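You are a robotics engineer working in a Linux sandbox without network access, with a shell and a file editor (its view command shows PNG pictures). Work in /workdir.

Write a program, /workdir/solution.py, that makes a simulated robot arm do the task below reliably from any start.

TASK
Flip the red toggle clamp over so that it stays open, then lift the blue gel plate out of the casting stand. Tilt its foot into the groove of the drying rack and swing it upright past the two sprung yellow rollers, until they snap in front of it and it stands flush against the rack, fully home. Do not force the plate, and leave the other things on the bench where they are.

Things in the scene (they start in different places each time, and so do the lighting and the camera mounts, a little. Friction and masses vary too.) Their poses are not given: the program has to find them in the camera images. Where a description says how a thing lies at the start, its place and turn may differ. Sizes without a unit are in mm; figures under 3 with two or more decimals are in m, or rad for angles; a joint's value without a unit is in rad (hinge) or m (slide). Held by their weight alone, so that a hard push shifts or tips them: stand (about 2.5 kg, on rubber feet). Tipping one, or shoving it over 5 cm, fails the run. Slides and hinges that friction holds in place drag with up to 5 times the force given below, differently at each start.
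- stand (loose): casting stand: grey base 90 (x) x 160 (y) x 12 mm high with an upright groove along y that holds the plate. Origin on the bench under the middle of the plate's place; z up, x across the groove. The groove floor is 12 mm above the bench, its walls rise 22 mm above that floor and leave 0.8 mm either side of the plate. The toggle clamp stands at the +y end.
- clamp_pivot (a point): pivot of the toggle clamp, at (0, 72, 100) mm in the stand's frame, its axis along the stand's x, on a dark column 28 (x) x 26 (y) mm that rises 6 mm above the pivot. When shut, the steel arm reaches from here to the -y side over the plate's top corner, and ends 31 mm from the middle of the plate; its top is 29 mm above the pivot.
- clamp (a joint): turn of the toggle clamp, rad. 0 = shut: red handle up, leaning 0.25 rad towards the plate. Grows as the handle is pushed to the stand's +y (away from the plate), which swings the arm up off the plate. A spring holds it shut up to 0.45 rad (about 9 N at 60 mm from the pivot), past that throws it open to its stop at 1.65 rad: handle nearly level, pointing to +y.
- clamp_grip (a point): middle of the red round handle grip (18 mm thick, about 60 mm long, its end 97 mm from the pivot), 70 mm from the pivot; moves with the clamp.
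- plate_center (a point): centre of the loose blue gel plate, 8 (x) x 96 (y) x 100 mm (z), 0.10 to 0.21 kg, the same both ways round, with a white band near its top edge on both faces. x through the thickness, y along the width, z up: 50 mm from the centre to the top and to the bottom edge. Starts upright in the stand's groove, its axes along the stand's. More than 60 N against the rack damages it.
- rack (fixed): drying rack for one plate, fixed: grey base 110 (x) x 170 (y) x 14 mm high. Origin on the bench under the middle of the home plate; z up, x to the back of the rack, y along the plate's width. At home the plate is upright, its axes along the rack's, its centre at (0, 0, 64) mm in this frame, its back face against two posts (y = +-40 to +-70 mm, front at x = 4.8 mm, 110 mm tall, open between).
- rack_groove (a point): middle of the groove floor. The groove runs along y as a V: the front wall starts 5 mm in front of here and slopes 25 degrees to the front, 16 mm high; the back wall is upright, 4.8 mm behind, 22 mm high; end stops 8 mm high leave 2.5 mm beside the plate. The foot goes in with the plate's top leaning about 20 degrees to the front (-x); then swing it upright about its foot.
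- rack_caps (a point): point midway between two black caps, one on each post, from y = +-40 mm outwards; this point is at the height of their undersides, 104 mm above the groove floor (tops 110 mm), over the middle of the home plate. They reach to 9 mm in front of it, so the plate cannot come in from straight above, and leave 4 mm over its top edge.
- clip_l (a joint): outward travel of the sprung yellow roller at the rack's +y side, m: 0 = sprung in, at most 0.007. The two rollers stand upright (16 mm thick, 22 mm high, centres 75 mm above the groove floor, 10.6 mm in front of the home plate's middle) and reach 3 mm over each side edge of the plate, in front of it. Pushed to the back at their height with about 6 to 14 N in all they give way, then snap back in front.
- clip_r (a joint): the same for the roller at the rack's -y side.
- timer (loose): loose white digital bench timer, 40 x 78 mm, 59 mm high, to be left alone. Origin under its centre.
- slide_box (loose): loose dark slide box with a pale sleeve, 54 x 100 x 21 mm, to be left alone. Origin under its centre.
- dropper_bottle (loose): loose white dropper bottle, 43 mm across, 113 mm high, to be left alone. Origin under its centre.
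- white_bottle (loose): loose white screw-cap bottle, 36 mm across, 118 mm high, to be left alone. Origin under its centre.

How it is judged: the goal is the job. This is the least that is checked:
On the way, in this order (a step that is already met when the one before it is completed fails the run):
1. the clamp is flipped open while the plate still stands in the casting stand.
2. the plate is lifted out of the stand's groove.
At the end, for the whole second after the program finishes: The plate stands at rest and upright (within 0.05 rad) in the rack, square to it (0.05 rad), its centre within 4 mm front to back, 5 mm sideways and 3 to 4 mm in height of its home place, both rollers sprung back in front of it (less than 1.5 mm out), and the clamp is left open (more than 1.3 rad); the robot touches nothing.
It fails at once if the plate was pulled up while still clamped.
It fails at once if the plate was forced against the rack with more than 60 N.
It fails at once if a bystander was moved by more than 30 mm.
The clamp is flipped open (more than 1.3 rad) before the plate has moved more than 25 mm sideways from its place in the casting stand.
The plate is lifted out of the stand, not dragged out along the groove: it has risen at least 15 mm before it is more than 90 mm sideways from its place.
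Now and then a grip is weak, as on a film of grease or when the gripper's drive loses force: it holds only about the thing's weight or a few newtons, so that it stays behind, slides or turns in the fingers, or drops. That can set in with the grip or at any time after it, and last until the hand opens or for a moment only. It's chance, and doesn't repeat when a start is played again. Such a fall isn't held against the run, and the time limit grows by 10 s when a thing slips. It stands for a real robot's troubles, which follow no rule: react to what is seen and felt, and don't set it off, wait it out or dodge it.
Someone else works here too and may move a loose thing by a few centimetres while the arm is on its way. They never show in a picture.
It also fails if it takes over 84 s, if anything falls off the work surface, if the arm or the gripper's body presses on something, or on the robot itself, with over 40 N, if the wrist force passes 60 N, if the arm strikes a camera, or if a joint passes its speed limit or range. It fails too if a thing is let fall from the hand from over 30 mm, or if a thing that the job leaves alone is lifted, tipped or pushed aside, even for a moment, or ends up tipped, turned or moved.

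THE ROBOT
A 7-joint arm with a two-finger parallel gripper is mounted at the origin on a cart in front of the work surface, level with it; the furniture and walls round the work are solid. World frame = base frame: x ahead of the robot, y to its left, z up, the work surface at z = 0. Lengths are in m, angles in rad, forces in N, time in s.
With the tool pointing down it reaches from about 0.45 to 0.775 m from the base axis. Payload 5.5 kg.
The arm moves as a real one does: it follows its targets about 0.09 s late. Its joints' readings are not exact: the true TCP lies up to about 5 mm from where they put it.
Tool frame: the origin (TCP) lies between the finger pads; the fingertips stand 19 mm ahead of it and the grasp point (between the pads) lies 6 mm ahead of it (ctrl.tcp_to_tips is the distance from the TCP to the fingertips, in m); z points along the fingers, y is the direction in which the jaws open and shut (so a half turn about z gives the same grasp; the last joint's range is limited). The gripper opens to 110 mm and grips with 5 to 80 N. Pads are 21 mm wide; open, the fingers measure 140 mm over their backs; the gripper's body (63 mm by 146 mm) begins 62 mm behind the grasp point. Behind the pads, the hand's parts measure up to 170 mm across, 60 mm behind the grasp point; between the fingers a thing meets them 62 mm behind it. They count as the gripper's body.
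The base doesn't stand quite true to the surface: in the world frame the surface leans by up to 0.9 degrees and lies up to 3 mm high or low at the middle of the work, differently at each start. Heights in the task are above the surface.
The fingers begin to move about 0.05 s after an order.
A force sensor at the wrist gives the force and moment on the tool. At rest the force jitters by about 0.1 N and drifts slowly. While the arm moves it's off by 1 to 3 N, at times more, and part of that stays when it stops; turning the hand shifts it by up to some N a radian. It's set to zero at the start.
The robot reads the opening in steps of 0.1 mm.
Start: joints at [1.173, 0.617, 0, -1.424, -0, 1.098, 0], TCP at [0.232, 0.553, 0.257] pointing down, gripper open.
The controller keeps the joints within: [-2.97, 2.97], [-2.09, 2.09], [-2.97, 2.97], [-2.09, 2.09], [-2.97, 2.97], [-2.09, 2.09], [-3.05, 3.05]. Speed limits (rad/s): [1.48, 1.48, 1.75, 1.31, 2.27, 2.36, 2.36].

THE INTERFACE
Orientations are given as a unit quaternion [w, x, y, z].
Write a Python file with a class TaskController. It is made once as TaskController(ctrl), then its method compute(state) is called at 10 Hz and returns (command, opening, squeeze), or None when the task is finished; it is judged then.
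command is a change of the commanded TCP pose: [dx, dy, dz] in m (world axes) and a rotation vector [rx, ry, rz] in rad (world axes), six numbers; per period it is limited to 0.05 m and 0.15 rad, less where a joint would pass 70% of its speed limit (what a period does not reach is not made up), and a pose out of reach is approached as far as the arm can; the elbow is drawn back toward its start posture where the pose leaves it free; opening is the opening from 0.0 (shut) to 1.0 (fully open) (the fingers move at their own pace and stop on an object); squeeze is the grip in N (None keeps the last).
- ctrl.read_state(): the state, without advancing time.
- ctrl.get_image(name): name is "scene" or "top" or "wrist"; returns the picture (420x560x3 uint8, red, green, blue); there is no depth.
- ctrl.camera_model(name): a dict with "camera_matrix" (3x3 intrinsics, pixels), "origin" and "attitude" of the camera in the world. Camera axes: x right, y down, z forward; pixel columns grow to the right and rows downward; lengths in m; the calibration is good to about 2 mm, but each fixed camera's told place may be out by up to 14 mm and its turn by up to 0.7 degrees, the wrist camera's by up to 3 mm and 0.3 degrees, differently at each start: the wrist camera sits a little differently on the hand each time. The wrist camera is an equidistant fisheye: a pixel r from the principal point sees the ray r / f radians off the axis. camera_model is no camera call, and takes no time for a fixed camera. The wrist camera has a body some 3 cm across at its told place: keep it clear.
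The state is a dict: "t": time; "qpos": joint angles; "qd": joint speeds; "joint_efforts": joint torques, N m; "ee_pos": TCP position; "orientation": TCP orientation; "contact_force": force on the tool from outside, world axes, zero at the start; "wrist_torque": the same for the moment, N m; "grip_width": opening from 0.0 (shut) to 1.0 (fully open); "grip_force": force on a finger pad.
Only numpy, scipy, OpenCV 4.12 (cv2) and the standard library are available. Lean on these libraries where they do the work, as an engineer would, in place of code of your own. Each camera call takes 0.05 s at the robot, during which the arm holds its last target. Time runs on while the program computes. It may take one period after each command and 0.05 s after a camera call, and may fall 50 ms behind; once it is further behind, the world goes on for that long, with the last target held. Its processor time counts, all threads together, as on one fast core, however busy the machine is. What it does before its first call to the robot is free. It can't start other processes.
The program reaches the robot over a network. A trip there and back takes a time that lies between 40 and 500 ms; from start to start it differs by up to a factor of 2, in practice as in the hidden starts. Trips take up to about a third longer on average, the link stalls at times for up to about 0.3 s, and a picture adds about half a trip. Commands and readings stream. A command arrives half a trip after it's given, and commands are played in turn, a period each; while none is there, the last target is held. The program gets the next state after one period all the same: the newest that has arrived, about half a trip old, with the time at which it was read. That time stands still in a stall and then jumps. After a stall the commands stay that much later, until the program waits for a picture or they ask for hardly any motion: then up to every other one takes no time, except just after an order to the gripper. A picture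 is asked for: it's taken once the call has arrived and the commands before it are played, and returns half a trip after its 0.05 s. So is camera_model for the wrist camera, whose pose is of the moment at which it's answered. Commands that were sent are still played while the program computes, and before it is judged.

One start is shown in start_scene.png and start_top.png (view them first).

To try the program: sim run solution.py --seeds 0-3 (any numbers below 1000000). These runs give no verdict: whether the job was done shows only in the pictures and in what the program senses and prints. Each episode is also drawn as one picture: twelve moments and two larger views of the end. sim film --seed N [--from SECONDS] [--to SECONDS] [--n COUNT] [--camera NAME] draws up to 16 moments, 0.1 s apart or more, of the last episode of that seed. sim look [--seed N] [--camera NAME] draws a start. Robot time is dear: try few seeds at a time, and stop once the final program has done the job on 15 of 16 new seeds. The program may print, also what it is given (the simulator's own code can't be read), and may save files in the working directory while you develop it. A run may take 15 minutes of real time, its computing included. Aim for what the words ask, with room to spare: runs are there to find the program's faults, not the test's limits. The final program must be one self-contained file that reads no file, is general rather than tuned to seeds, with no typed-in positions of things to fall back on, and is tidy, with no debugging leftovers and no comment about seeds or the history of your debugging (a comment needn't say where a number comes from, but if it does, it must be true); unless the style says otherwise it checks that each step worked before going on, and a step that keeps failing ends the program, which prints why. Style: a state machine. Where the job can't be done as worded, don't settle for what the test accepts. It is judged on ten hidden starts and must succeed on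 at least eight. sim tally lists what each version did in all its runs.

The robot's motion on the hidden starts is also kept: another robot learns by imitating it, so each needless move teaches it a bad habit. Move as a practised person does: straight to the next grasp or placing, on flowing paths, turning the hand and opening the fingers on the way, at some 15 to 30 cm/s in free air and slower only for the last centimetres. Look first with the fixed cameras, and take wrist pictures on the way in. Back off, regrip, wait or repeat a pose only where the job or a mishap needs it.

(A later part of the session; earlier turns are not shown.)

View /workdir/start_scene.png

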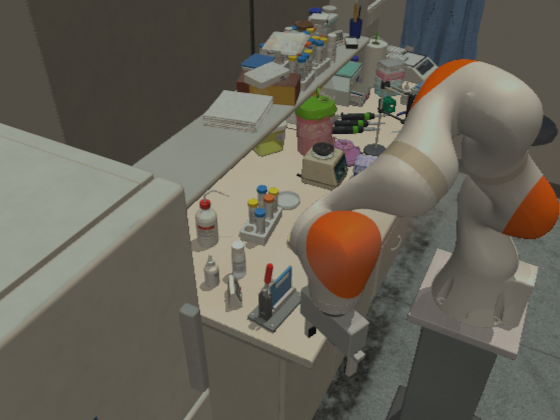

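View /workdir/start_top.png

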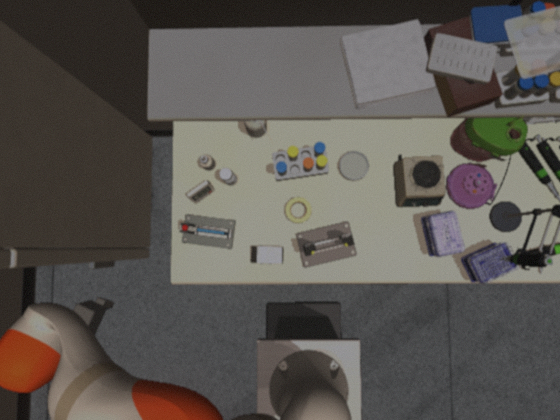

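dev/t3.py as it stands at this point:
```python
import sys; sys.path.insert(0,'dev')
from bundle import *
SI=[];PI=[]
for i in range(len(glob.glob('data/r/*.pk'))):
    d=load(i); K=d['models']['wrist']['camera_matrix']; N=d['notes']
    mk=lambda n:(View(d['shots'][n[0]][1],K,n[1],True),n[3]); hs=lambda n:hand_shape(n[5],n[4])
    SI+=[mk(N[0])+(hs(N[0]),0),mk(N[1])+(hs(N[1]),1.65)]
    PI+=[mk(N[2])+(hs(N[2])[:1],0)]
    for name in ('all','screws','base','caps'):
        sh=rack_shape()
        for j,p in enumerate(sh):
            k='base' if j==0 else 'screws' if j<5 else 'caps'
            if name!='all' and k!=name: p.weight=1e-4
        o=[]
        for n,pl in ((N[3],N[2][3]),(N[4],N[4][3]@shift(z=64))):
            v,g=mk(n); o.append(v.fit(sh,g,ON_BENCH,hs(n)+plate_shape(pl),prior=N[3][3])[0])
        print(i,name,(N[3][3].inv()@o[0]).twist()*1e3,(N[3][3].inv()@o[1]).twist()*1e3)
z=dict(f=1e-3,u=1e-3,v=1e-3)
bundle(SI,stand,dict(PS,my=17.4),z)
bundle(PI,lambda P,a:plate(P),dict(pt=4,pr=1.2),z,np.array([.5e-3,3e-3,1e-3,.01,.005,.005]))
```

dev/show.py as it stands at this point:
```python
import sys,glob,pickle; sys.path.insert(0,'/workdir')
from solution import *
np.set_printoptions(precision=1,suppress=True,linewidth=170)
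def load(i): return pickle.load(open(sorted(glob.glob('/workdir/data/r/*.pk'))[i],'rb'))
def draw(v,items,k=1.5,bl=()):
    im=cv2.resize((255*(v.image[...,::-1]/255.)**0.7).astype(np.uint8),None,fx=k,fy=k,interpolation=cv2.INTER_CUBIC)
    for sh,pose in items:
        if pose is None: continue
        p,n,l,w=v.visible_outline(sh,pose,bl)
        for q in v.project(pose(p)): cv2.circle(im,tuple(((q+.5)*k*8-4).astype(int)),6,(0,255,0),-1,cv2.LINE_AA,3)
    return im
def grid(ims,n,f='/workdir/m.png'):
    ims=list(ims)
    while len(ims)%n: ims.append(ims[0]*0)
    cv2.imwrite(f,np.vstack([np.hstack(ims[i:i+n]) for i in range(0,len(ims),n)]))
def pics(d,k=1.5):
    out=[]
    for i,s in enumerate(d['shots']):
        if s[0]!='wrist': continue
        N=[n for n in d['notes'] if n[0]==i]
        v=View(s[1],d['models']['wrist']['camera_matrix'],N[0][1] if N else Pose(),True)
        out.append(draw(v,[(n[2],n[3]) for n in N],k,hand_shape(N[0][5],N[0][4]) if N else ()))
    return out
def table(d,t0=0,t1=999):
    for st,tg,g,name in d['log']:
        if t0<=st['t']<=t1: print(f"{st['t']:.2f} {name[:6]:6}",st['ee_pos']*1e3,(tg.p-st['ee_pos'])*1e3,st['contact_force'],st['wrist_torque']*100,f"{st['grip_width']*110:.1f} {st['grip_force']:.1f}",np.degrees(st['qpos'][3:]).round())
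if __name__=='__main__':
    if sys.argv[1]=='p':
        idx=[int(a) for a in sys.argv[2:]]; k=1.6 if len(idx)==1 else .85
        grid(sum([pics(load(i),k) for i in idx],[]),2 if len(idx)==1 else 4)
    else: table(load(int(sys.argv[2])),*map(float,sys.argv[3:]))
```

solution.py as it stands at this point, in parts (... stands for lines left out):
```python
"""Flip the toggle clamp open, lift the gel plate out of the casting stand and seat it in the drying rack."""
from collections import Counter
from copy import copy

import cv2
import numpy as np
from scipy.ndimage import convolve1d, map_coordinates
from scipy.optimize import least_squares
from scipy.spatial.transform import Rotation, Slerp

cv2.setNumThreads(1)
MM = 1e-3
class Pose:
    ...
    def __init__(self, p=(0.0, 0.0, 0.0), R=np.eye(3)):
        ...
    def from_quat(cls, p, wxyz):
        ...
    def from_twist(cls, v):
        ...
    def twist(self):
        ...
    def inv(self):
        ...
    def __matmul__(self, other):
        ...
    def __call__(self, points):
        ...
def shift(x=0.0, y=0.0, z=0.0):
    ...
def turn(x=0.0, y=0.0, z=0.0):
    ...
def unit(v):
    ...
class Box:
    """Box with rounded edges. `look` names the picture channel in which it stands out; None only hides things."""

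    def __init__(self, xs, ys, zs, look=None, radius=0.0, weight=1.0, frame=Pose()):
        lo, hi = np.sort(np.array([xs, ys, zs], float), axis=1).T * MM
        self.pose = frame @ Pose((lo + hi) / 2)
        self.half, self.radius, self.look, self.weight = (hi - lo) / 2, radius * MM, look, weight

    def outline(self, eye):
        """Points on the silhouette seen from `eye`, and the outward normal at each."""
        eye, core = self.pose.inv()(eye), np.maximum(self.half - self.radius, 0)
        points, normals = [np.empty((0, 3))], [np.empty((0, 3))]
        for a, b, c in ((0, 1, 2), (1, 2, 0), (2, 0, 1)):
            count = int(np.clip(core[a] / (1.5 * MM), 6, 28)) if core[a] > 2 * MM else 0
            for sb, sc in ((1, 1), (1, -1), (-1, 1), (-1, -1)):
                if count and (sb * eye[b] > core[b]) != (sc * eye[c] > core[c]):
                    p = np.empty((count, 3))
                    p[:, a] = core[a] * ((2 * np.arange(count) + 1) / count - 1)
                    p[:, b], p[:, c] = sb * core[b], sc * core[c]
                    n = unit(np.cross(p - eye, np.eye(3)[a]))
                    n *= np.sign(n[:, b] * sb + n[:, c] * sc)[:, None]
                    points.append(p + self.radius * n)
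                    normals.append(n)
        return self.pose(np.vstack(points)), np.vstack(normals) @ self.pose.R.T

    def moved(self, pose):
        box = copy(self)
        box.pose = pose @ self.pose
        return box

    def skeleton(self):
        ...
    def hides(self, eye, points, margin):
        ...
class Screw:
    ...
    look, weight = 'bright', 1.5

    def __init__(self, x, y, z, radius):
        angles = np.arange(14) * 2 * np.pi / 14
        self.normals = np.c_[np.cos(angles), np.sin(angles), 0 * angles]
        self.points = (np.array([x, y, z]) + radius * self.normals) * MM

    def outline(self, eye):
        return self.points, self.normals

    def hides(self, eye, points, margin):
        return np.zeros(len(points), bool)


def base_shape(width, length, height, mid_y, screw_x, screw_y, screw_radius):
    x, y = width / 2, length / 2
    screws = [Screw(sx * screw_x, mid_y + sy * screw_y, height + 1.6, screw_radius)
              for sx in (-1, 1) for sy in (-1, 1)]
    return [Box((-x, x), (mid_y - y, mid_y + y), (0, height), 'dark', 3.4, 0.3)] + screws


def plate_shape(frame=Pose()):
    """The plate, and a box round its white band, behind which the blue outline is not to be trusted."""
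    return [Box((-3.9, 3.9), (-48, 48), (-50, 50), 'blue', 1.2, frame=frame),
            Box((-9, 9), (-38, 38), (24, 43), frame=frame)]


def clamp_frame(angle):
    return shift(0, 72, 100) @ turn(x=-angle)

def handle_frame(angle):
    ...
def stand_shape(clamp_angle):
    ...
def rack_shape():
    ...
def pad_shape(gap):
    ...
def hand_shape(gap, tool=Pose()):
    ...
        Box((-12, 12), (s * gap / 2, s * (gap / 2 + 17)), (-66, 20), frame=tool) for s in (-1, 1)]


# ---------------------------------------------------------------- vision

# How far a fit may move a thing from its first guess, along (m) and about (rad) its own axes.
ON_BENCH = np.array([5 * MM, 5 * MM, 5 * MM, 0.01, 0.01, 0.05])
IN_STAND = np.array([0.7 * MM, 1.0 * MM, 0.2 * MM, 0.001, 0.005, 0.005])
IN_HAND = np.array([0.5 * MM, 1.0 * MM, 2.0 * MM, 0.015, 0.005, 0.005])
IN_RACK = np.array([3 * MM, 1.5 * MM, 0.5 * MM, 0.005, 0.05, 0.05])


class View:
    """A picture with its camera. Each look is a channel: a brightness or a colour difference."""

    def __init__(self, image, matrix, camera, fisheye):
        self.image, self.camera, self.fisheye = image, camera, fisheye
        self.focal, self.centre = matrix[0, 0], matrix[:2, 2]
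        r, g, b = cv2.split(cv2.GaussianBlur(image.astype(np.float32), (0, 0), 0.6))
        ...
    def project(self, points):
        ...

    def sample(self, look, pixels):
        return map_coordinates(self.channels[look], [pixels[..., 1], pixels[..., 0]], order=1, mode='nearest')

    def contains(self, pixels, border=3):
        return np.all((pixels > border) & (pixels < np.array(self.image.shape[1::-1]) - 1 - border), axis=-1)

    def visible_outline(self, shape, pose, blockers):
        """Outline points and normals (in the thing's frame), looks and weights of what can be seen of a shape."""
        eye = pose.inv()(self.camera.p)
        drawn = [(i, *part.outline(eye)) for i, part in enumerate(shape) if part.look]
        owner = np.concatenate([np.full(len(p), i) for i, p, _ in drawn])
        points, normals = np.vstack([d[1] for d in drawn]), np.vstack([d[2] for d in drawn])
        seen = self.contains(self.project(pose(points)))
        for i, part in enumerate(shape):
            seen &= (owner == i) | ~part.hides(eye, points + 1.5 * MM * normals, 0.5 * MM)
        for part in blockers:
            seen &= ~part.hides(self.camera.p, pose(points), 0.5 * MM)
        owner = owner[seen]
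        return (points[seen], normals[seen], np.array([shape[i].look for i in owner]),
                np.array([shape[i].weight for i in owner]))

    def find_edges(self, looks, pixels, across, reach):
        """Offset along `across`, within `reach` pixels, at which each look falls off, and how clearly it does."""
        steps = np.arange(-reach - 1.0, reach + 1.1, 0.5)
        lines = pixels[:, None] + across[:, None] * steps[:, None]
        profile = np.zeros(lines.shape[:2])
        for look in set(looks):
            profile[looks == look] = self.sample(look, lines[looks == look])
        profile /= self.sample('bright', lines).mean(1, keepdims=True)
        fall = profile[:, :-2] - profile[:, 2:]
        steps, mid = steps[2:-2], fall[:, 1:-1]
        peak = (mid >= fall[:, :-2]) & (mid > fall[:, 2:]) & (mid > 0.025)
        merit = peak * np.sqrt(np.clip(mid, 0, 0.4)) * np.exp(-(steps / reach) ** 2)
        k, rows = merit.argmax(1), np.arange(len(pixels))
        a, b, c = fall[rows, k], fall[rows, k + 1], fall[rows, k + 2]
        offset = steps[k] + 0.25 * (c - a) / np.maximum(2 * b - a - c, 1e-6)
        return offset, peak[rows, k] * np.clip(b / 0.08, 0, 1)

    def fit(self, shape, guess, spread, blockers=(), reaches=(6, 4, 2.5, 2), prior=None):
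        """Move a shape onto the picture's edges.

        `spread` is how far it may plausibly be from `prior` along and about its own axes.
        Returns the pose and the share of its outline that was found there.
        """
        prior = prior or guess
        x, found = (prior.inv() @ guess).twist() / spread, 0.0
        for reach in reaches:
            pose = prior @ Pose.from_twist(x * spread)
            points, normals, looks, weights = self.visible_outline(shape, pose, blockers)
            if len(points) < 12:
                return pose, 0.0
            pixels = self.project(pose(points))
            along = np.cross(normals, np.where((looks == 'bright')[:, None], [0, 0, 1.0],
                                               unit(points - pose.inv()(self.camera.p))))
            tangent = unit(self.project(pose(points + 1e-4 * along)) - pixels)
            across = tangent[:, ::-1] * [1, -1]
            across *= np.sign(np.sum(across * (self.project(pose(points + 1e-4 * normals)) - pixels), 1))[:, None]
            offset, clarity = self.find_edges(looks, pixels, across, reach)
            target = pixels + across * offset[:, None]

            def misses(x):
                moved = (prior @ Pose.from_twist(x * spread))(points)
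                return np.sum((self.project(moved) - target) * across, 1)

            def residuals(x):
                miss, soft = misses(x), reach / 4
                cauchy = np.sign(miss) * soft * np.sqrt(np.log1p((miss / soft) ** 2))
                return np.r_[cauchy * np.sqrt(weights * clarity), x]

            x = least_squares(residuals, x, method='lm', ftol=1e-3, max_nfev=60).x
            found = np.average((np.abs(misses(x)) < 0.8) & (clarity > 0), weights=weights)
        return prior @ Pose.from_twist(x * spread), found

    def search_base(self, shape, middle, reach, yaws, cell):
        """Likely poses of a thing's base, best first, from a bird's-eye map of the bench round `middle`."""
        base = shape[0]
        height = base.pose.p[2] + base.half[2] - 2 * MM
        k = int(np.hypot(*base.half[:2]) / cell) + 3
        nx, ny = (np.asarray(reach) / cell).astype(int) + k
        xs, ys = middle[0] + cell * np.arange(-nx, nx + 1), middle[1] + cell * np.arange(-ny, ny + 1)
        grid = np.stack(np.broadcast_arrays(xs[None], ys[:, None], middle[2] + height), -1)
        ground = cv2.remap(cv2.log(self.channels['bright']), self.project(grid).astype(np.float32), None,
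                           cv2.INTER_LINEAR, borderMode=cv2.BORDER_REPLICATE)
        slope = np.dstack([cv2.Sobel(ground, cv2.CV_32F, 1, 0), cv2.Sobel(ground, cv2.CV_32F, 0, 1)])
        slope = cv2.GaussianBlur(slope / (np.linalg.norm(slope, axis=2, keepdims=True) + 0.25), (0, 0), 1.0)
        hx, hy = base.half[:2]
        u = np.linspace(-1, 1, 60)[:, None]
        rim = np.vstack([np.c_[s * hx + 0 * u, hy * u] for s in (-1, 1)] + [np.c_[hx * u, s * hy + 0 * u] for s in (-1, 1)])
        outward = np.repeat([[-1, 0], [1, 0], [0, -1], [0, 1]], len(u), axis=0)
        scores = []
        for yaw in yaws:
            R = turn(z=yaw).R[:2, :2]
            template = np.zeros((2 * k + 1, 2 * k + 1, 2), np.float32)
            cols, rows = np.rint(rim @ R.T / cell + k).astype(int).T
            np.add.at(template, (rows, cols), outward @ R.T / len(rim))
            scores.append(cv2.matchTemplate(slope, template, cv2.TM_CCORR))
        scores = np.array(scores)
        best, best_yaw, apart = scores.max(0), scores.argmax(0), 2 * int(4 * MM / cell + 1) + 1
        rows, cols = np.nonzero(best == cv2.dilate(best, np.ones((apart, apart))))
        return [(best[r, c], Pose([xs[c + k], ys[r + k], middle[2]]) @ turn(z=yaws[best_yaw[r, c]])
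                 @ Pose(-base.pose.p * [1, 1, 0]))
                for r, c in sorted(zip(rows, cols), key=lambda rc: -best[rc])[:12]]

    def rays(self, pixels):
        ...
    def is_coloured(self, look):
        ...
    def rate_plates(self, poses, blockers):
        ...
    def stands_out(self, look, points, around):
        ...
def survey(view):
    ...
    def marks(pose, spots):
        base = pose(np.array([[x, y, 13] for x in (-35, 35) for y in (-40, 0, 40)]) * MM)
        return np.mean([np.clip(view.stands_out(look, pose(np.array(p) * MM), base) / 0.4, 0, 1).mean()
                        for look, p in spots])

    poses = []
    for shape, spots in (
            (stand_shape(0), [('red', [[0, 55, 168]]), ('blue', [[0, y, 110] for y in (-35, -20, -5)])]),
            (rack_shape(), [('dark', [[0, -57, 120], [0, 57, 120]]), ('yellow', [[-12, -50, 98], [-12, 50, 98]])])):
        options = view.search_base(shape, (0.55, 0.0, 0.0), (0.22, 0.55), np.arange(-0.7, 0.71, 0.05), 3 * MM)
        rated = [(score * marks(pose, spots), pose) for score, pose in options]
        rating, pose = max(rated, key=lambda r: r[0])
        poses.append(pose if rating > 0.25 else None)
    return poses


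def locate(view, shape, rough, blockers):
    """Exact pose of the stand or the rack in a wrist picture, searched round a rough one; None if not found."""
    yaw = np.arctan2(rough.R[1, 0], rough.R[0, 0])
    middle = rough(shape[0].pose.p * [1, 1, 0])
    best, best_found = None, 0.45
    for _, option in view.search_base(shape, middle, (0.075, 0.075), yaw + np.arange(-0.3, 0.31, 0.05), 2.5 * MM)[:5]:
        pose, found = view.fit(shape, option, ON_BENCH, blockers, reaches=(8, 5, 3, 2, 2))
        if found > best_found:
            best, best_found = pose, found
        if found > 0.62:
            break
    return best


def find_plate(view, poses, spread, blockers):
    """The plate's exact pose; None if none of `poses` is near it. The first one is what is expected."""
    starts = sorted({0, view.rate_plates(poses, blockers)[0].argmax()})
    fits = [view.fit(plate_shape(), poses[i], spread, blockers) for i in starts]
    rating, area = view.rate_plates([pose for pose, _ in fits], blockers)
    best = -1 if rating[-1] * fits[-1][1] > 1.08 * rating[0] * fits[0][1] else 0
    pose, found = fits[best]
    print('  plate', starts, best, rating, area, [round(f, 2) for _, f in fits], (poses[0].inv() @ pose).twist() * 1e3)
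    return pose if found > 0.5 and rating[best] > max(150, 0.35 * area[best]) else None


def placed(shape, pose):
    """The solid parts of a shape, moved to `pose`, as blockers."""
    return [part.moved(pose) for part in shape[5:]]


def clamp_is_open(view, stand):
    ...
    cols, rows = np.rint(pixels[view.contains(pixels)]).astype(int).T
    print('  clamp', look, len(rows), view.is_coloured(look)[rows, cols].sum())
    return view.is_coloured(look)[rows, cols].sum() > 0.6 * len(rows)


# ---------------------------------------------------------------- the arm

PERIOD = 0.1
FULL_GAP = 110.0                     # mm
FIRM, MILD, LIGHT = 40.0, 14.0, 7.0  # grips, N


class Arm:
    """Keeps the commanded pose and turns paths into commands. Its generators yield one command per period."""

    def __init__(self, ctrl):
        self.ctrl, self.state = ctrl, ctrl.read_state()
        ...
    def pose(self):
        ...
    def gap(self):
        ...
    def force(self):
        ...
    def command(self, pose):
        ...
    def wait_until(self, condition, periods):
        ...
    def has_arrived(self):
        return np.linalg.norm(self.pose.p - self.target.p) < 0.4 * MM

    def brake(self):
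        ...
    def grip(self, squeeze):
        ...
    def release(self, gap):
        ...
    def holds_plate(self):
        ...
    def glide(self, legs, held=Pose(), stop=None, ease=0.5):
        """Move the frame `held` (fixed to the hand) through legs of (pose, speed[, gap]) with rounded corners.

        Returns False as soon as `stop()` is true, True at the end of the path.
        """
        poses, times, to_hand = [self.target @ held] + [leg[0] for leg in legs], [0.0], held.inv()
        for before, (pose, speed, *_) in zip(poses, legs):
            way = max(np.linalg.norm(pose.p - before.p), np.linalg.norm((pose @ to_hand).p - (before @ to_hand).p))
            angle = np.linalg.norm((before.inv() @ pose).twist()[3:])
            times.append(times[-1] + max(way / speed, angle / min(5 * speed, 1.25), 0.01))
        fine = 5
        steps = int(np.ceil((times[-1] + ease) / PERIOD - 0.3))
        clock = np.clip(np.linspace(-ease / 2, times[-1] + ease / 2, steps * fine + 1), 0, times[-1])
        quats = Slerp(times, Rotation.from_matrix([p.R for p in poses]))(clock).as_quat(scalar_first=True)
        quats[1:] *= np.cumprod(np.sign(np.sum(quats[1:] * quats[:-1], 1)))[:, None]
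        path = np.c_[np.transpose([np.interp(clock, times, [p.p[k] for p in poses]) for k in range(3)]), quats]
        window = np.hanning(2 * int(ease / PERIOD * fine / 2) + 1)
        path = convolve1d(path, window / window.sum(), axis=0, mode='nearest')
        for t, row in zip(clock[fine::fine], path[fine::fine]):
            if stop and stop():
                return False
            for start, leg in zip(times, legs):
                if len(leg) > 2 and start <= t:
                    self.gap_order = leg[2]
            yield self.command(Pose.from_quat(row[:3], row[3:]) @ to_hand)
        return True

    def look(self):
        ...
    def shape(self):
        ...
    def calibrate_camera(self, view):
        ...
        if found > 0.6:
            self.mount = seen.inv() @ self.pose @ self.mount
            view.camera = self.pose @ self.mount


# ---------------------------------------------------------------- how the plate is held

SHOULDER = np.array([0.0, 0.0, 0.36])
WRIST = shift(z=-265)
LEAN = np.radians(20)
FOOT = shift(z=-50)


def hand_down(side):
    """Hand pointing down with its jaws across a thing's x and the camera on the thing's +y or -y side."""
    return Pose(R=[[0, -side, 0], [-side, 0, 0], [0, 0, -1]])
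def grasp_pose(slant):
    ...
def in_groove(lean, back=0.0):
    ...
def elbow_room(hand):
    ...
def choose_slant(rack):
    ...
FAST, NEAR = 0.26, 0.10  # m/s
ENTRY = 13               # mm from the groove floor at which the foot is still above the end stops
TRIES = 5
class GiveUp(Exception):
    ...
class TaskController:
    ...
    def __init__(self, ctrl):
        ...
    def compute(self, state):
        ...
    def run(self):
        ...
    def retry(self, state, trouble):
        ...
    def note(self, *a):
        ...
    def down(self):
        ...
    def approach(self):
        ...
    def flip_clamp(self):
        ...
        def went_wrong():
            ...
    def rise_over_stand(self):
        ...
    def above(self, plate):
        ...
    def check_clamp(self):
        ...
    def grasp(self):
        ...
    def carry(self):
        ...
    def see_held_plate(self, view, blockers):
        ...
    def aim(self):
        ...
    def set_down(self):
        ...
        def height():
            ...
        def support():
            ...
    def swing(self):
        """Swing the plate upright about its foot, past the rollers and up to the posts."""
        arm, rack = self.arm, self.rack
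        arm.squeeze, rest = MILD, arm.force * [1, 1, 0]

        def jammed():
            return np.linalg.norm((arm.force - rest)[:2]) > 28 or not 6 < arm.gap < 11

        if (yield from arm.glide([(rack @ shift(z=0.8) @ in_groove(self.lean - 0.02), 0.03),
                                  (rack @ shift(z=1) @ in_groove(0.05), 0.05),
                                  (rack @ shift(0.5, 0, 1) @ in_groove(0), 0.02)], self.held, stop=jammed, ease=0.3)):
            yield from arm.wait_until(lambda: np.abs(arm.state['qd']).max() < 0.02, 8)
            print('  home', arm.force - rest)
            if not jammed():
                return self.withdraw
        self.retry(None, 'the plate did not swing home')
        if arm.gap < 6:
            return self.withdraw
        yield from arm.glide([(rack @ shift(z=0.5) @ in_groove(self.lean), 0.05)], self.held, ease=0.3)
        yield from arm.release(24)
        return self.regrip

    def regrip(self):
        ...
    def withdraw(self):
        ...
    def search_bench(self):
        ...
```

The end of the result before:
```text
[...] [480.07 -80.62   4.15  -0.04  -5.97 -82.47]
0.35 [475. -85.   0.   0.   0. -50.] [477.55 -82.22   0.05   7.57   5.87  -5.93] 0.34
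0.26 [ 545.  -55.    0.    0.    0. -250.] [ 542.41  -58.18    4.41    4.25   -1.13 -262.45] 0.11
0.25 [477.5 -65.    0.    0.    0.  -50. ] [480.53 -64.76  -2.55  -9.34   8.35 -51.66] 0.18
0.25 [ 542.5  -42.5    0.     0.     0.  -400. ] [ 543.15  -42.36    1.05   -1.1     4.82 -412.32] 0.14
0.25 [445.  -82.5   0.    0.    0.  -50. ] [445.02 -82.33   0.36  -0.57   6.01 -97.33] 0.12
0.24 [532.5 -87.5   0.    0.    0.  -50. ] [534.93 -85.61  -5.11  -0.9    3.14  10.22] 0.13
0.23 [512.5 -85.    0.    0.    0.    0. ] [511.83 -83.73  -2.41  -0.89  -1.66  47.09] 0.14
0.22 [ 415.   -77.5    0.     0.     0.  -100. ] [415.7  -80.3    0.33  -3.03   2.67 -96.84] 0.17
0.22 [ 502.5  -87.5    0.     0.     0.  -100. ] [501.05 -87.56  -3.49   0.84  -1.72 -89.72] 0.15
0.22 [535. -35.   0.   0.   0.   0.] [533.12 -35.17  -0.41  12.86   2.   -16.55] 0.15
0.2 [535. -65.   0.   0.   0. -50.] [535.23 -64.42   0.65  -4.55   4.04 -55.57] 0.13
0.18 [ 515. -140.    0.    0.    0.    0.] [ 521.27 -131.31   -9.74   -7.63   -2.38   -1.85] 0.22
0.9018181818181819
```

```bash
cd /workdir; cat > dev/t6.py <<'E'
import sys,time; sys.path.insert(0,'dev')
from show import *
import solution as S
def cases():
    C=[]
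    for i in range(len(glob.glob('data/r/*.pk'))):
        d=load(i); K=d['models']['wrist']['camera_matrix']; N=d['notes']; seen=set()
        racks=[n for n in N if abs(n[2][0].half[0]-.055)<1e-6]; stands=[n for n in N if abs(n[2][0].half[0]-.045)<1e-6]
        for j,n in enumerate(stands[:2]):
            if n[3] is None: continue
            sh=stand_shape(0)+plate_shape(shift(z=62)) if j==0 else stand_shape(1.65)+[Box((-4,4),(-48,48),(12,112))]
            C.append((i,'s%d'%j,View(d['shots'][n[0]][1],K,n[1],True),sh,n[3],hand_shape(n[5],n[4])))
        good=[r for r in racks if r[3] is not None]
        if good:
            n=racks[0]; pl=[m for m in N if m[0]==n[0] and len(m[2])<=2][0][3]
            C.append((i,'r',View(d['shots'][n[0]][1],K,n[1],True),rack_shape(),good[0][3],hand_shape(n[5],n[4])+plate_shape(pl)))
    return C
if __name__=='__main__':
    rng=np.random.default_rng(0); bad=0; T=[];E=[]
    C=cases()
    for i,k,v,sh,true,bl in C:
        for rep in range(int(sys.argv[1])):
            e=rng.uniform(-1,1,4)*[.045,.045,.005,.15]; yaw=np.arctan2(true.R[1,0],true.R[0,0])
            rough=Pose([true.p[0]+e[0],true.p[1]+e[1],e[2]*(k=='r')])@turn(z=yaw+e[3])
            t=time.process_time(); p=S.locate(v,sh,rough,bl); T.append(time.process_time()-t)
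            err=None if p is None else (true.inv()@p).twist()*1e3
            if p is None or np.abs(err[:3]).max()>2 or abs(err[5])>12: bad+=1; print(i,k,e*1e3,err)
            else: E.append(np.r_[err,v.fit(sh,p,ON_BENCH,bl,reaches=(2,))[1]])
    print(bad,len(T),np.mean(T)*1e3,np.max(T)*1e3,np.std(E,0),np.min(E,0)[6]*100)
E
python3 dev/t6.py 5
python3 - <<'E'
s=open('/workdir/solution.py').read()
i=s.index("def locate"); j=s.index("def find_plate")
s=s[:i]+'''def locate(view, shape, rough, blockers):
    """Exact pose of the stand or the rack in a wrist picture, searched round a rough one; None if not found."""
    yaw = np.arctan2(rough.R[1, 0], rough.R[0, 0])
    middle = rough(shape[0].pose.p * [1, 1, 0])
    options = view.search_base(shape, middle, (0.075, 0.075), yaw + np.arange(-0.32, 0.33, 0.04), 2.5 * MM)
    best, best_found = None, 0.5
    for rank, rise in ((0, 0), (1, 0), (0, 6), (0, -6), (2, 0), (3, 0), (4, 0), (5, 0)):
        pose = options[rank][1]
        sight = pose.p - view.camera.p
        pose = Pose(sight * rise * MM / sight[2]) @ pose
        # The base alone first: the tall parts are nearer to the camera, where a small error is many pixels.
        pose, _ = view.fit(shape[:BASE_PARTS], pose, ON_BENCH, blockers + placed(shape, pose), reaches=(8, 4))
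        pose, found = view.fit(shape, pose, ON_BENCH, blockers, reaches=(6, 4, 2.5, 2, 2))
        if found > best_found:
            best, best_found = pose, found
        if found > 0.65:
            break
    return best


'''+s[j:]
s=s.replace("for part in shape[5:]]","for part in shape[BASE_PARTS:]]").replace("def base_shape(","BASE_PARTS = 5  # the shapes of the stand and the rack begin with the base and its four screws\n\n\ndef base_shape(")
open('/workdir/solution.py','w').write(s)
E
python3 dev/t6.py 5
```

```text
0 s0 [  12.3  -20.7   -4.6 -145. ] [ 0.1  0.9  2.1  7.2 -0.5  0.9]
0 s0 [28.2 37.1  1.1 68.8] [ 0.1  0.9  2.1  7.2 -0.5  1. ]
0 s0 [   3.9   39.2    3.2 -149.2] [ 0.1  0.9  2.1  7.2 -0.5  0.9]
0 s0 [ 32.2 -42.    2.3 -97.3] [ 0.1  0.9  2.1  7.2 -0.5  0.9]
0 s0 [ 32.7   3.7  -2.  -23.2] [ 0.1  0.9  2.1  7.1 -0.5  0.9]
0 s1 [-42.5 -33.8   1.7  44.2] [ 0.   1.3  2.1  2.5 -1.4  0.3]
0 s1 [ 10.4 -10.5   5.  144.3] [ 0.   1.3  2.1  2.5 -1.4  0.3]
0 s1 [ 16.7  13.5   1.9 -33.3] [ 0.   1.3  2.1  2.5 -1.3  0.3]
0 s1 [-32.8  19.9   0.3 -56.9] [ 0.   1.3  2.1  2.5 -1.4  0.3]
0 s1 [ -1.3  35.1   4.3 -42.7] [ 0.   1.3  2.1  2.5 -1.3  0.3]
1 s0 [ -8.6 -27.1  -4.1  24.1] [-0.1  1.   2.7  1.7 -0.1 -1.1]
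1 s0 [-18.1  15.5  -3.  132.6] [-0.1  1.   2.7  1.7 -0.1 -1.1]
1 s0 [-12.1 -35.5   1.3 128.1] [-0.1  1.   2.7  1.8 -0.1 -1. ]
1 s0 [ -5.4  40.9  -0.  -22.4] [-0.1  1.   2.7  1.7 -0.1 -1. ]
1 s0 [ 10.8  44.6   4.5 -12. ] [-0.1  1.   2.7  1.7 -0.1 -1.1]
2 s0 [-14.   -6.3   4.7  18.7] [ 0.  -0.1  2.3  8.8  0.8  2.8]
2 s0 [-21.7 -23.2   3.9 -82.2] [ 0.  -0.1  2.3  8.8  0.8  2.8]
2 s0 [-33.8 -19.1   0.9  16.2] [ 0.  -0.1  2.2  8.9  0.8  2.8]
2 s0 [ 27.9   5.4  -2.1 -26.1] [ 0.  -0.1  2.3  8.8  0.8  2.8]
2 s0 [ 28.6  11.4   4.6 -39.2] [ 0.  -0.1  2.3  8.8  0.8  2.8]
3 s1 [-16.2 -28.1   1.7 -91.5] [ 0.1  1.3  2.2 -5.5 -2.1  0.7]
3 s1 [   7.     9.2    4.6 -128.3] [ 0.1  1.3  2.2 -6.3 -2.1  0.5]
3 s1 [ -0.   22.   -3.2 -33.6] [ 0.1  1.3  2.2 -5.5 -2.1  0.7]
3 s1 [-39.3  20.3  -4.1 -31.5] [ 0.1  1.3  2.2 -6.3 -2.1  0.5]
3 s1 [33.6 -2.5  4.1 79.8] [ 0.1  1.3  2.2 -6.1 -2.1  0.6]
9 r [14.8 14.4 -4.2 24.6] None
13 r [  13.   -25.9   -3.7 -112.4] None
27 210 45.22974089999999 167.70509899999908 [0.  0.2 0.4 1.4 0.8 0.5 0. ] 86.05341246290801
0 s1 [-42.5 -33.8   1.7  44.2] [ 0.   1.3  2.   2.4 -1.6  0.2]
0 s1 [ 10.4 -10.5   5.  144.3] [ 0.   1.3  2.   2.3 -1.6  0.2]
0 s1 [ 16.7  13.5   1.9 -33.3] [ 0.   1.3  2.   2.4 -1.6  0.2]
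0 s1 [-32.8  19.9   0.3 -56.9] [ 0.   1.3  2.   2.3 -1.6  0.2]
0 s1 [ -1.3  35.1   4.3 -42.7] [ 0.   1.3  2.   2.5 -1.6  0.2]
1 s0 [ -8.6 -27.1  -4.1  24.1] [-0.1  1.   2.7  1.7 -0.2 -1.1]
1 s0 [-18.1  15.5  -3.  132.6] [-0.1  1.   2.7  1.7 -0.2 -1.1]
1 s0 [-12.1 -35.5   1.3 128.1] [-0.1  1.   2.7  1.7 -0.2 -1.1]
1 s0 [ -5.4  40.9  -0.  -22.4] [-0.1  1.   2.7  1.7 -0.2 -1.1]
1 s0 [ 10.8  44.6   4.5 -12. ] [-0.1  1.   2.7  1.7 -0.2 -1.1]
2 s0 [-14.   -6.3   4.7  18.7] [ 0.  -0.1  2.3  9.3  0.7  2.7]
2 s0 [-21.7 -23.2   3.9 -82.2] [ 0.  -0.1  2.3  9.3  0.7  2.7]
2 s0 [-33.8 -19.1   0.9  16.2] [ 0.  -0.1  2.3  9.4  0.7  2.7]
2 s0 [ 27.9   5.4  -2.1 -26.1] [ 0.  -0.1  2.3  9.3  0.7  2.7]
2 s0 [ 28.6  11.4   4.6 -39.2] [ 0.  -0.1  2.3  9.3  0.7  2.7]
3 s1 [-16.2 -28.1   1.7 -91.5] [ 0.1  1.3  2.2 -5.6 -1.9  0.7]
3 s1 [   7.     9.2    4.6 -128.3] [ 0.1  1.3  2.2 -5.6 -1.9  0.7]
3 s1 [ -0.   22.   -3.2 -33.6] [ 0.1  1.3  2.2 -5.7 -1.9  0.7]
3 s1 [-39.3  20.3  -4.1 -31.5] [ 0.1  1.3  2.2 -5.6 -1.9  0.7]
3 s1 [33.6 -2.5  4.1 79.8] [ 0.1  1.3  2.2 -5.6 -1.9  0.7]
9 r [14.8 14.4 -4.2 24.6] None
13 r [  13.   -25.9   -3.7 -112.4] None
13 r [-43.6   5.8  -3.1  80. ] None
23 210 58.756603204761944 324.4278299999994 [0.  0.3 0.5 2.5 0.9 0.5 0. ] 85.49019607843137
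```

```bash
cd /workdir; python3 - <<'E'
import sys; sys.path.insert(0,'dev')
from t6 import *
C={(c[0],c[1]):c for c in cases()}; ims=[]
for key,e in (((9,'r'),[14.8,14.4,-4.2,24.6]),((13,'r'),[13,-25.9,-3.7,-112.4]),((13,'r'),[-43.6,5.8,-3.1,80])):
    _,_,v,sh,true,bl=C[key]; e=np.array(e)*1e-3; yaw=np.arctan2(true.R[1,0],true.R[0,0])
    print(true.twist()*1e3)
    O=v.search_base(sh,[true.p[0]+e[0],true.p[1]+e[1],e[2]],(.075,.075),yaw+e[3]+np.arange(-.32,.33,.04),2.5e-3)
    for sc,o in O[:4]:
        q,_=v.fit(sh[:5],o,ON_BENCH,bl+placed(sh,o),reaches=(8,4))
        p,f=v.fit(sh,q,ON_BENCH,bl,reaches=(6,4,2.5,2,2)); print(round(sc*100),(true.inv()@o).twist()*1e3,(true.inv()@q).twist()*1e3,(true.inv()@p).twist()*1e3,round(f,2))
    ims.append(draw(v,[(sh,O[0][1])],1.5,bl))
grid(ims,2)
E
```

View /workdir/m.png

```text
[480.1 -80.6   4.1  -0.   -6.  -82.5]
36 [ -5.2  -1.   -8.3  -0.3   6.  -15.4] [ -6.2  -4.7  -6.    6.5   1.  -10. ] [ -4.1  -3.6  -6.9   3.1   5.7 -31.9] 0.21
28 [-3.9 14.1 -8.3 -0.1  6.  24.6] [  0.9  19.4 -15.3  -8.    9.   37.9] [  1.4  20.6 -17.5  -4.8   7.5  38.9] 0.13
25 [55.  -1.1 -8.7 -0.1  6.  24.6] [ 58.4   4.5 -16.2  -4.3   4.9  25.2] [ 54.8   4.8 -16.5  -6.4   7.5  37.5] 0.17
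25 [  64.6   34.8   -8.7   -0.6    5.9 -135.4] [  58.2   29.5    4.9   18.1   -6.9 -170. ] [  58.    27.5    6.1   26.    -7.4 -163.8] 0.13
[521.  -84.5   0.4  -4.2  -4.  -55.4]
33 [ -1.7  39.1  -3.9   3.9   4.3 -72.4] [  1.2  40.3  -4.3   6.    4.5 -87.4] [  3.4  42.6  -4.3  -0.9   2.7 -84.1] 0.18
33 [ -4.5  -1.1  -4.1   3.9   4.3 -72.4] [ -4.7   0.1   0.1  25.3  -0.7 -44.2] [ -3.9   0.4  -0.5  35.3   2.8 -44.5] 0.37
26 [  46.2  -10.8   -4.3    3.5    4.6 -232.4] [  49.6  -12.1   -5.4    3.5    6.2 -247.5] [  49.4  -12.9   -5.     1.     9.6 -249.2] 0.1
25 [38.1 -1.3 -4.3  4.1  4.1  7.6] [41.6 -1.2 -0.6  9.3  3.8 24.9] [43.3  0.7 -4.2  5.8  1.7 -7.6] 0.17
[521.  -84.5   0.4  -4.2  -4.  -55.4]
34 [ -3.5  -1.9  -3.5   4.    4.2 -40. ] [ -4.6  -0.2   0.5  25.9  -3.1 -41.9] [ -3.8   0.3  -0.6  35.2   1.9 -44.8] 0.37
33 [ -0.7  38.3  -3.4   4.    4.2 -40. ] [  2.   41.7  -4.1   5.7   5.9 -83.1] [  3.1  42.5  -3.7   0.4   4.7 -84.2] 0.16
23 [-33.6  -1.   -3.4   4.1   4.1  40. ] [-33.2   0.8  -5.8  -0.4   3.8  64. ] [-34.9   0.5  -5.   -3.7   2.5  48.7] 0.16
23 [ -2.5  25.7  -3.4   4.    4.2 -40. ] [ -1.6  21.1  -3.7   4.4  -0.  -74.1] [ -1.6  20.5  -2.9  -1.9   4.6 -77.1] 0.16
```

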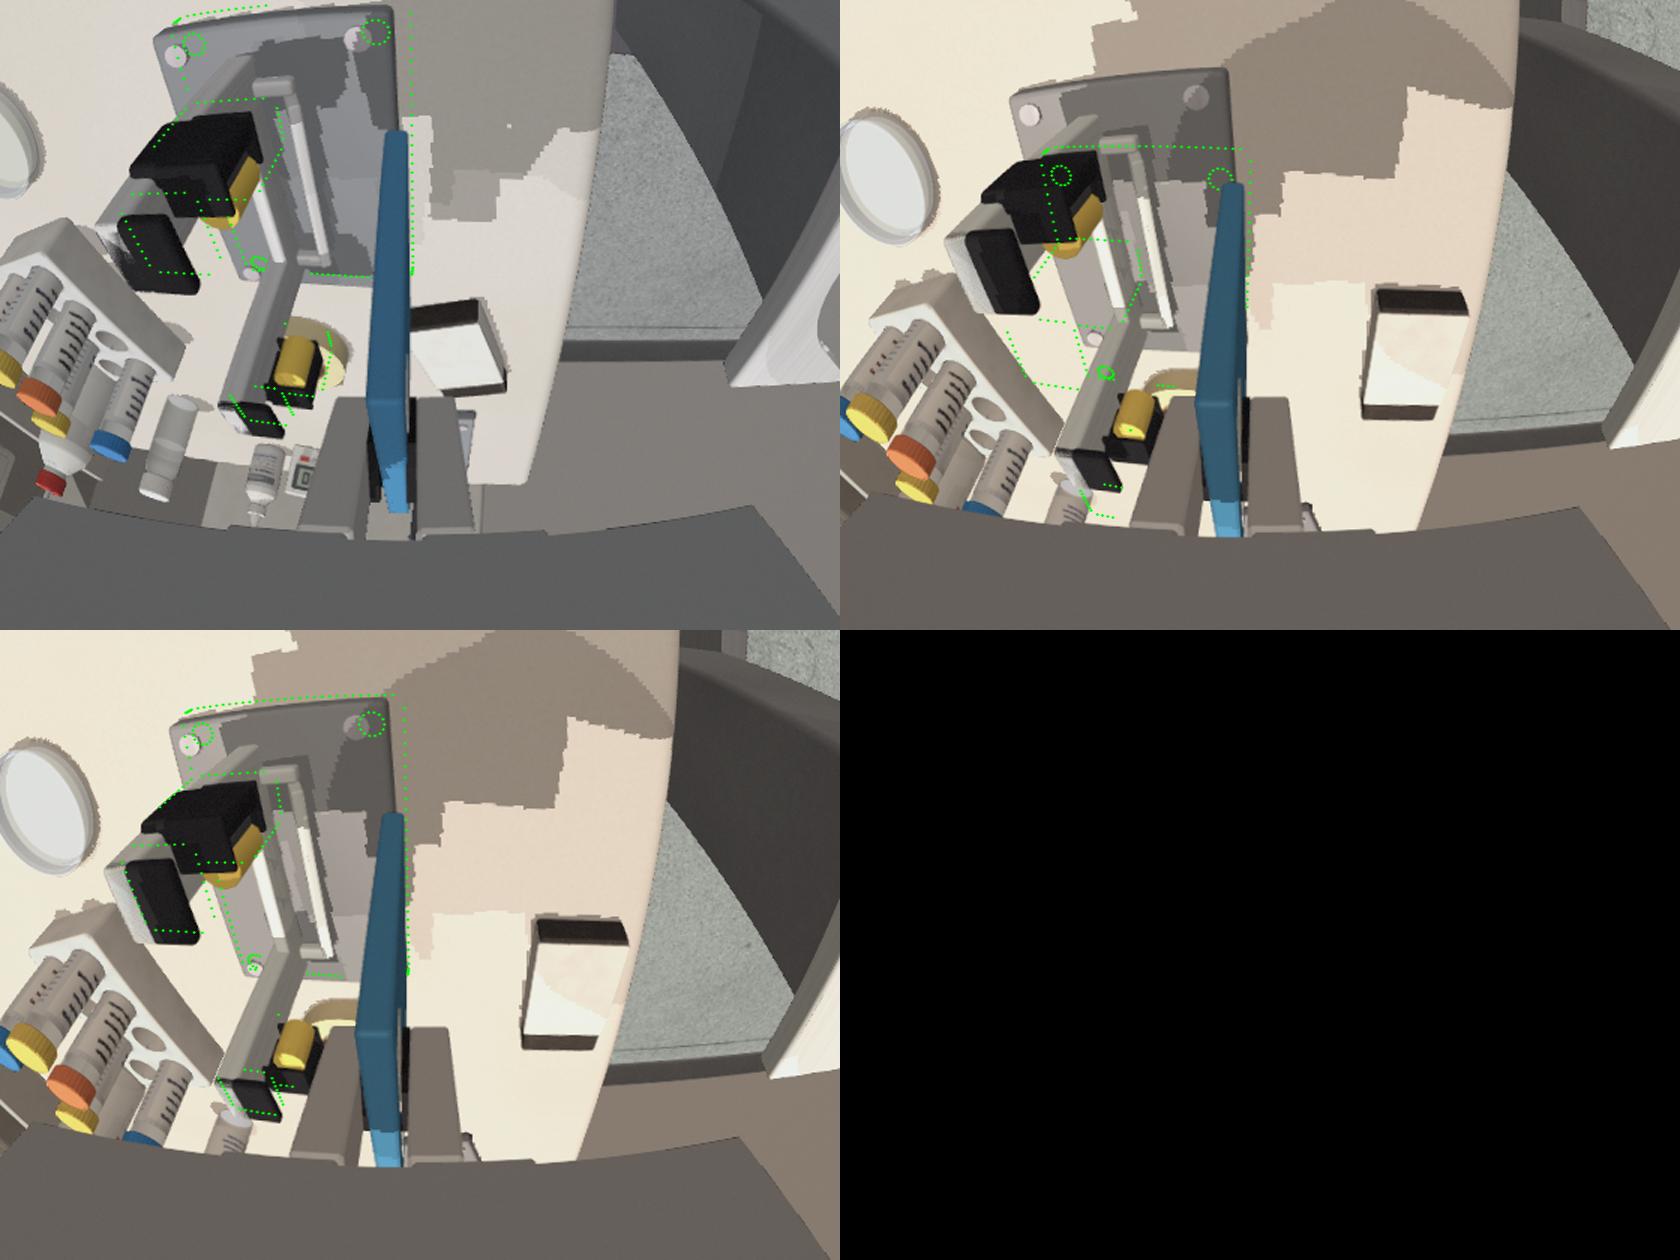

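```bash
cd /workdir; python3 - <<'E'
s=open('solution.py').read()
def rep(a,b):
    global s
    assert a in s,a
    s=s.replace(a,b)
def between(a,b,new):
    global s
    i=s.index(a); j=s.index(b,i); s=s[:i]+new+s[j:]
between("    def visible_outline","    def find_edges",'''    def outline(self, shape, pose, blockers):
        """What can be seen of a shape's outline: points (in its frame), outward pixel directions, looks, weights."""
        eye = pose.inv()(self.camera.p)
        drawn = [(i, *part.outline(eye)) for i, part in enumerate(shape) if part.look]
        owner = np.concatenate([np.full(len(d[1]), d[0]) for d in drawn])
        points, tangents, normals = (np.vstack([d[k] for d in drawn]) for k in (1, 2, 3))
        pixels = self.project(pose(points))
        along, out = (self.project(pose(points + 0.1 * MM * v)) - pixels for v in (tangents, normals))
        across = unit(along)[:, ::-1] * [1, -1]
        across *= np.sign(np.sum(across * out, 1))[:, None]
        seen = self.contains(pixels)
        for i, part in enumerate(shape):
            seen &= (owner == i) | ~part.hides(eye, points + 1.5 * MM * normals, 0.5 * MM)
        for part in blockers:
            seen &= ~part.hides(self.camera.p, pose(points), 0.5 * MM)
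        parts = [shape[i] for i in owner[seen]]
        return points[seen], across[seen], np.array([p.look for p in parts]), np.array([p.weight for p in parts])

''')
between("            points, normals, looks, weights = self.visible","            offset, clarity",'''            points, across, looks, weights = self.outline(shape, pose, blockers)
            if len(points) < 12:
                return pose, 0.0
            pixels = self.project(pose(points))
''')
between("    def outline(self, eye):\n        \"\"\"Points","    def moved",'''    def outline(self, eye):
        """Points on the silhouette seen from `eye`, with the tangent and the outward normal at each."""
        eye, core = self.pose.inv()(eye), np.maximum(self.half - self.radius, 0)
        corners, tangents = [np.empty((0, 3))], [np.empty((0, 3))]
        for a, b, c in ((0, 1, 2), (1, 2, 0), (2, 0, 1)):
            count = int(np.clip(core[a] / (1.5 * MM), 6, 28))
            for sb, sc in ((1, 1), (1, -1), (-1, 1), (-1, -1)):
                if core[a] > 2 * MM and (sb * eye[b] > core[b]) != (sc * eye[c] > core[c]):
                    edge = np.empty((count, 3))
                    edge[:, a], edge[:, b], edge[:, c] = (2 * np.arange(count) + 1) / count - 1, sb, sc
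                    corners.append(edge)
                    tangents.append(np.eye(3)[[a] * count])
        corners, tangents = np.vstack(corners), np.vstack(tangents)
        normals = unit(np.cross(corners * core - eye, tangents))
        normals *= np.sign(np.sum(normals * corners, 1))[:, None]
        return self.pose(corners * core + self.radius * normals), tangents @ self.pose.R.T, normals @ self.pose.R.T

''')
rep("        return self.points, self.normals","        return self.points, np.cross(self.normals, [0, 0, 1]), self.normals")
rep('''    def search_base(''','''    @cached_property
    def slope(self):
        return edge_directions(cv2.log(self.channels['bright']), 2.0)

    def match_nearby(self, shape, pose, blockers):
        """The best of a grid of poses round `pose`, and how well its outline lies on bright-dark edges."""
        points, across, looks, weights = self.outline(shape, pose, blockers)
        sign = weights * ((looks == 'dark') * 1.0 - (looks == 'bright'))
        if np.count_nonzero(sign) < 24:
            return 0.0, pose
        points, across = points[sign != 0][::2], (across * sign[:, None])[sign != 0][::2]
        steps = np.eye(6)[[0, 1, 2, 5]] * np.array([2 * MM, 2 * MM, 3 * MM, 0.025])[:, None]
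        grid = np.mgrid[-4:5, -4:5, -3:4, -3:4].reshape(4, -1).T
        pixels = self.project(pose(points))
        shifts = np.array([self.project((pose @ Pose.from_twist(s))(points)) - pixels for s in steps])
        maps = (pixels + np.tensordot(grid, shifts, 1)).astype(np.float32)
        scores = cv2.remap(self.slope, maps, None, cv2.INTER_NEAREST).reshape(len(grid), -1) @ across.ravel()
        return scores.max() / np.linalg.norm(across, axis=1).sum(), pose @ Pose.from_twist(grid[scores.argmax()] @ steps)

    def search_base(''')
between("        slope = np.dstack","        hx, hy","        slope = edge_directions(ground, 1.0)\n")
rep('''class View:''','''def edge_directions(log_picture, blur):
    """Gradient field in which every clear edge counts the same, faint or strong."""
    slope = np.dstack([cv2.Sobel(log_picture, cv2.CV_32F, 1, 0), cv2.Sobel(log_picture, cv2.CV_32F, 0, 1)])
    return cv2.GaussianBlur(slope / (cv2.magnitude(*cv2.split(slope))[..., None] + 0.25), (0, 0), blur)


class View:''')
rep("from copy import copy\n","from copy import copy\nfrom functools import cached_property\n")
between("    options = view.search_base(shape, middle","def find_plate",'''    options = view.search_base(shape, middle, (0.075, 0.075), yaw + np.arange(-0.3, 0.31, 0.06), 2.5 * MM)
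    for _, option in options[:8]:
        _, near = view.match_nearby(shape, option, blockers)
        pose, found = view.fit(shape, near, ON_BENCH, blockers, reaches=(6, 4, 2.5, 2, 2))
        if found > 0.6:
            return pose
    return None


''')
rep('''        """The best of a grid of poses round `pose`, and how well its outline lies on bright-dark edges."""''','''        """Of a grid of poses round `pose`, the one whose outline lies best on the picture's bright-dark edges."""''')
rep("            return 0.0, pose\n","            return pose\n"); rep("return scores.max() / np.linalg.norm(across, axis=1).sum(), pose @","return pose @"); rep("_, near = view.match","near = view.match")
# motion
rep("            way = max(np.linalg.norm(pose.p - before.p), np.linalg.norm((pose @ to_hand).p - (before @ to_hand).p))\n",
"            way = max(share * np.linalg.norm((pose @ at).p - (before @ at).p)\n                      for at, share in ((Pose(), 1), (to_hand, 1), (to_hand @ WRIST, min(1, speed / 0.25) * 0.9)))\n")
rep("SHOULDER = np.array([0.0, 0.0, 0.36])\nWRIST = shift(z=-265)\n",""); rep("PERIOD = 0.1\n","PERIOD = 0.1\nSHOULDER = np.array([0.0, 0.0, 0.36])\nWRIST = shift(z=-265)                # the wrist's centre in the tool frame\n")
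rep("IN_STAND = np.array([0.7 * MM, 1.0 * MM","IN_STAND = np.array([0.7 * MM, 0.2 * MM")
between("        arm.squeeze, rest = MILD","        self.retry(None, 'the plate did not swing","""        rest, start = arm.force * [1, 1, 0], arm.target

        def jammed():
            return np.linalg.norm((arm.force - rest)[:2]) > 28 or not 6 < arm.gap < 11

        def watch():
            if np.linalg.norm(arm.target.p - start.p) > 5 * MM:  # by now the foot no longer presses on the floor
                arm.squeeze = MILD
            return jammed()

        if (yield from arm.glide([(rack @ shift(z=1.2) @ in_groove(self.lean - 0.02), 0.03),
                                  (rack @ shift(z=1.6) @ in_groove(0.05), 0.05),
                                  (rack @ shift(0.6, 0, 1.6) @ in_groove(0), 0.02)], self.held, stop=watch, ease=0.3)):
            yield from arm.wait_until(arm.has_arrived, 5)
            print('  home', arm.force - rest)
            if not jammed():
                return self.withdraw
""")
rep("< 0.4 * MM\n","< 0.6 * MM\n")
open('solution.py','w').write(s)
E
sed -i 's/v.visible_outline/v.outline/' dev/show.py; sed -i 's/for i in range(len(glob/for i in range(4,len(glob/' dev/t6.py; python3 dev/t6.py 12
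```

```text
10 s1 [-14.4 -45.   -0.2  32.4] None
1 360 181.02640886944468 832.3985099999973 [0.  0.1 0.3 2.9 0.3 0.1 0. ] 86.05341246290801
```

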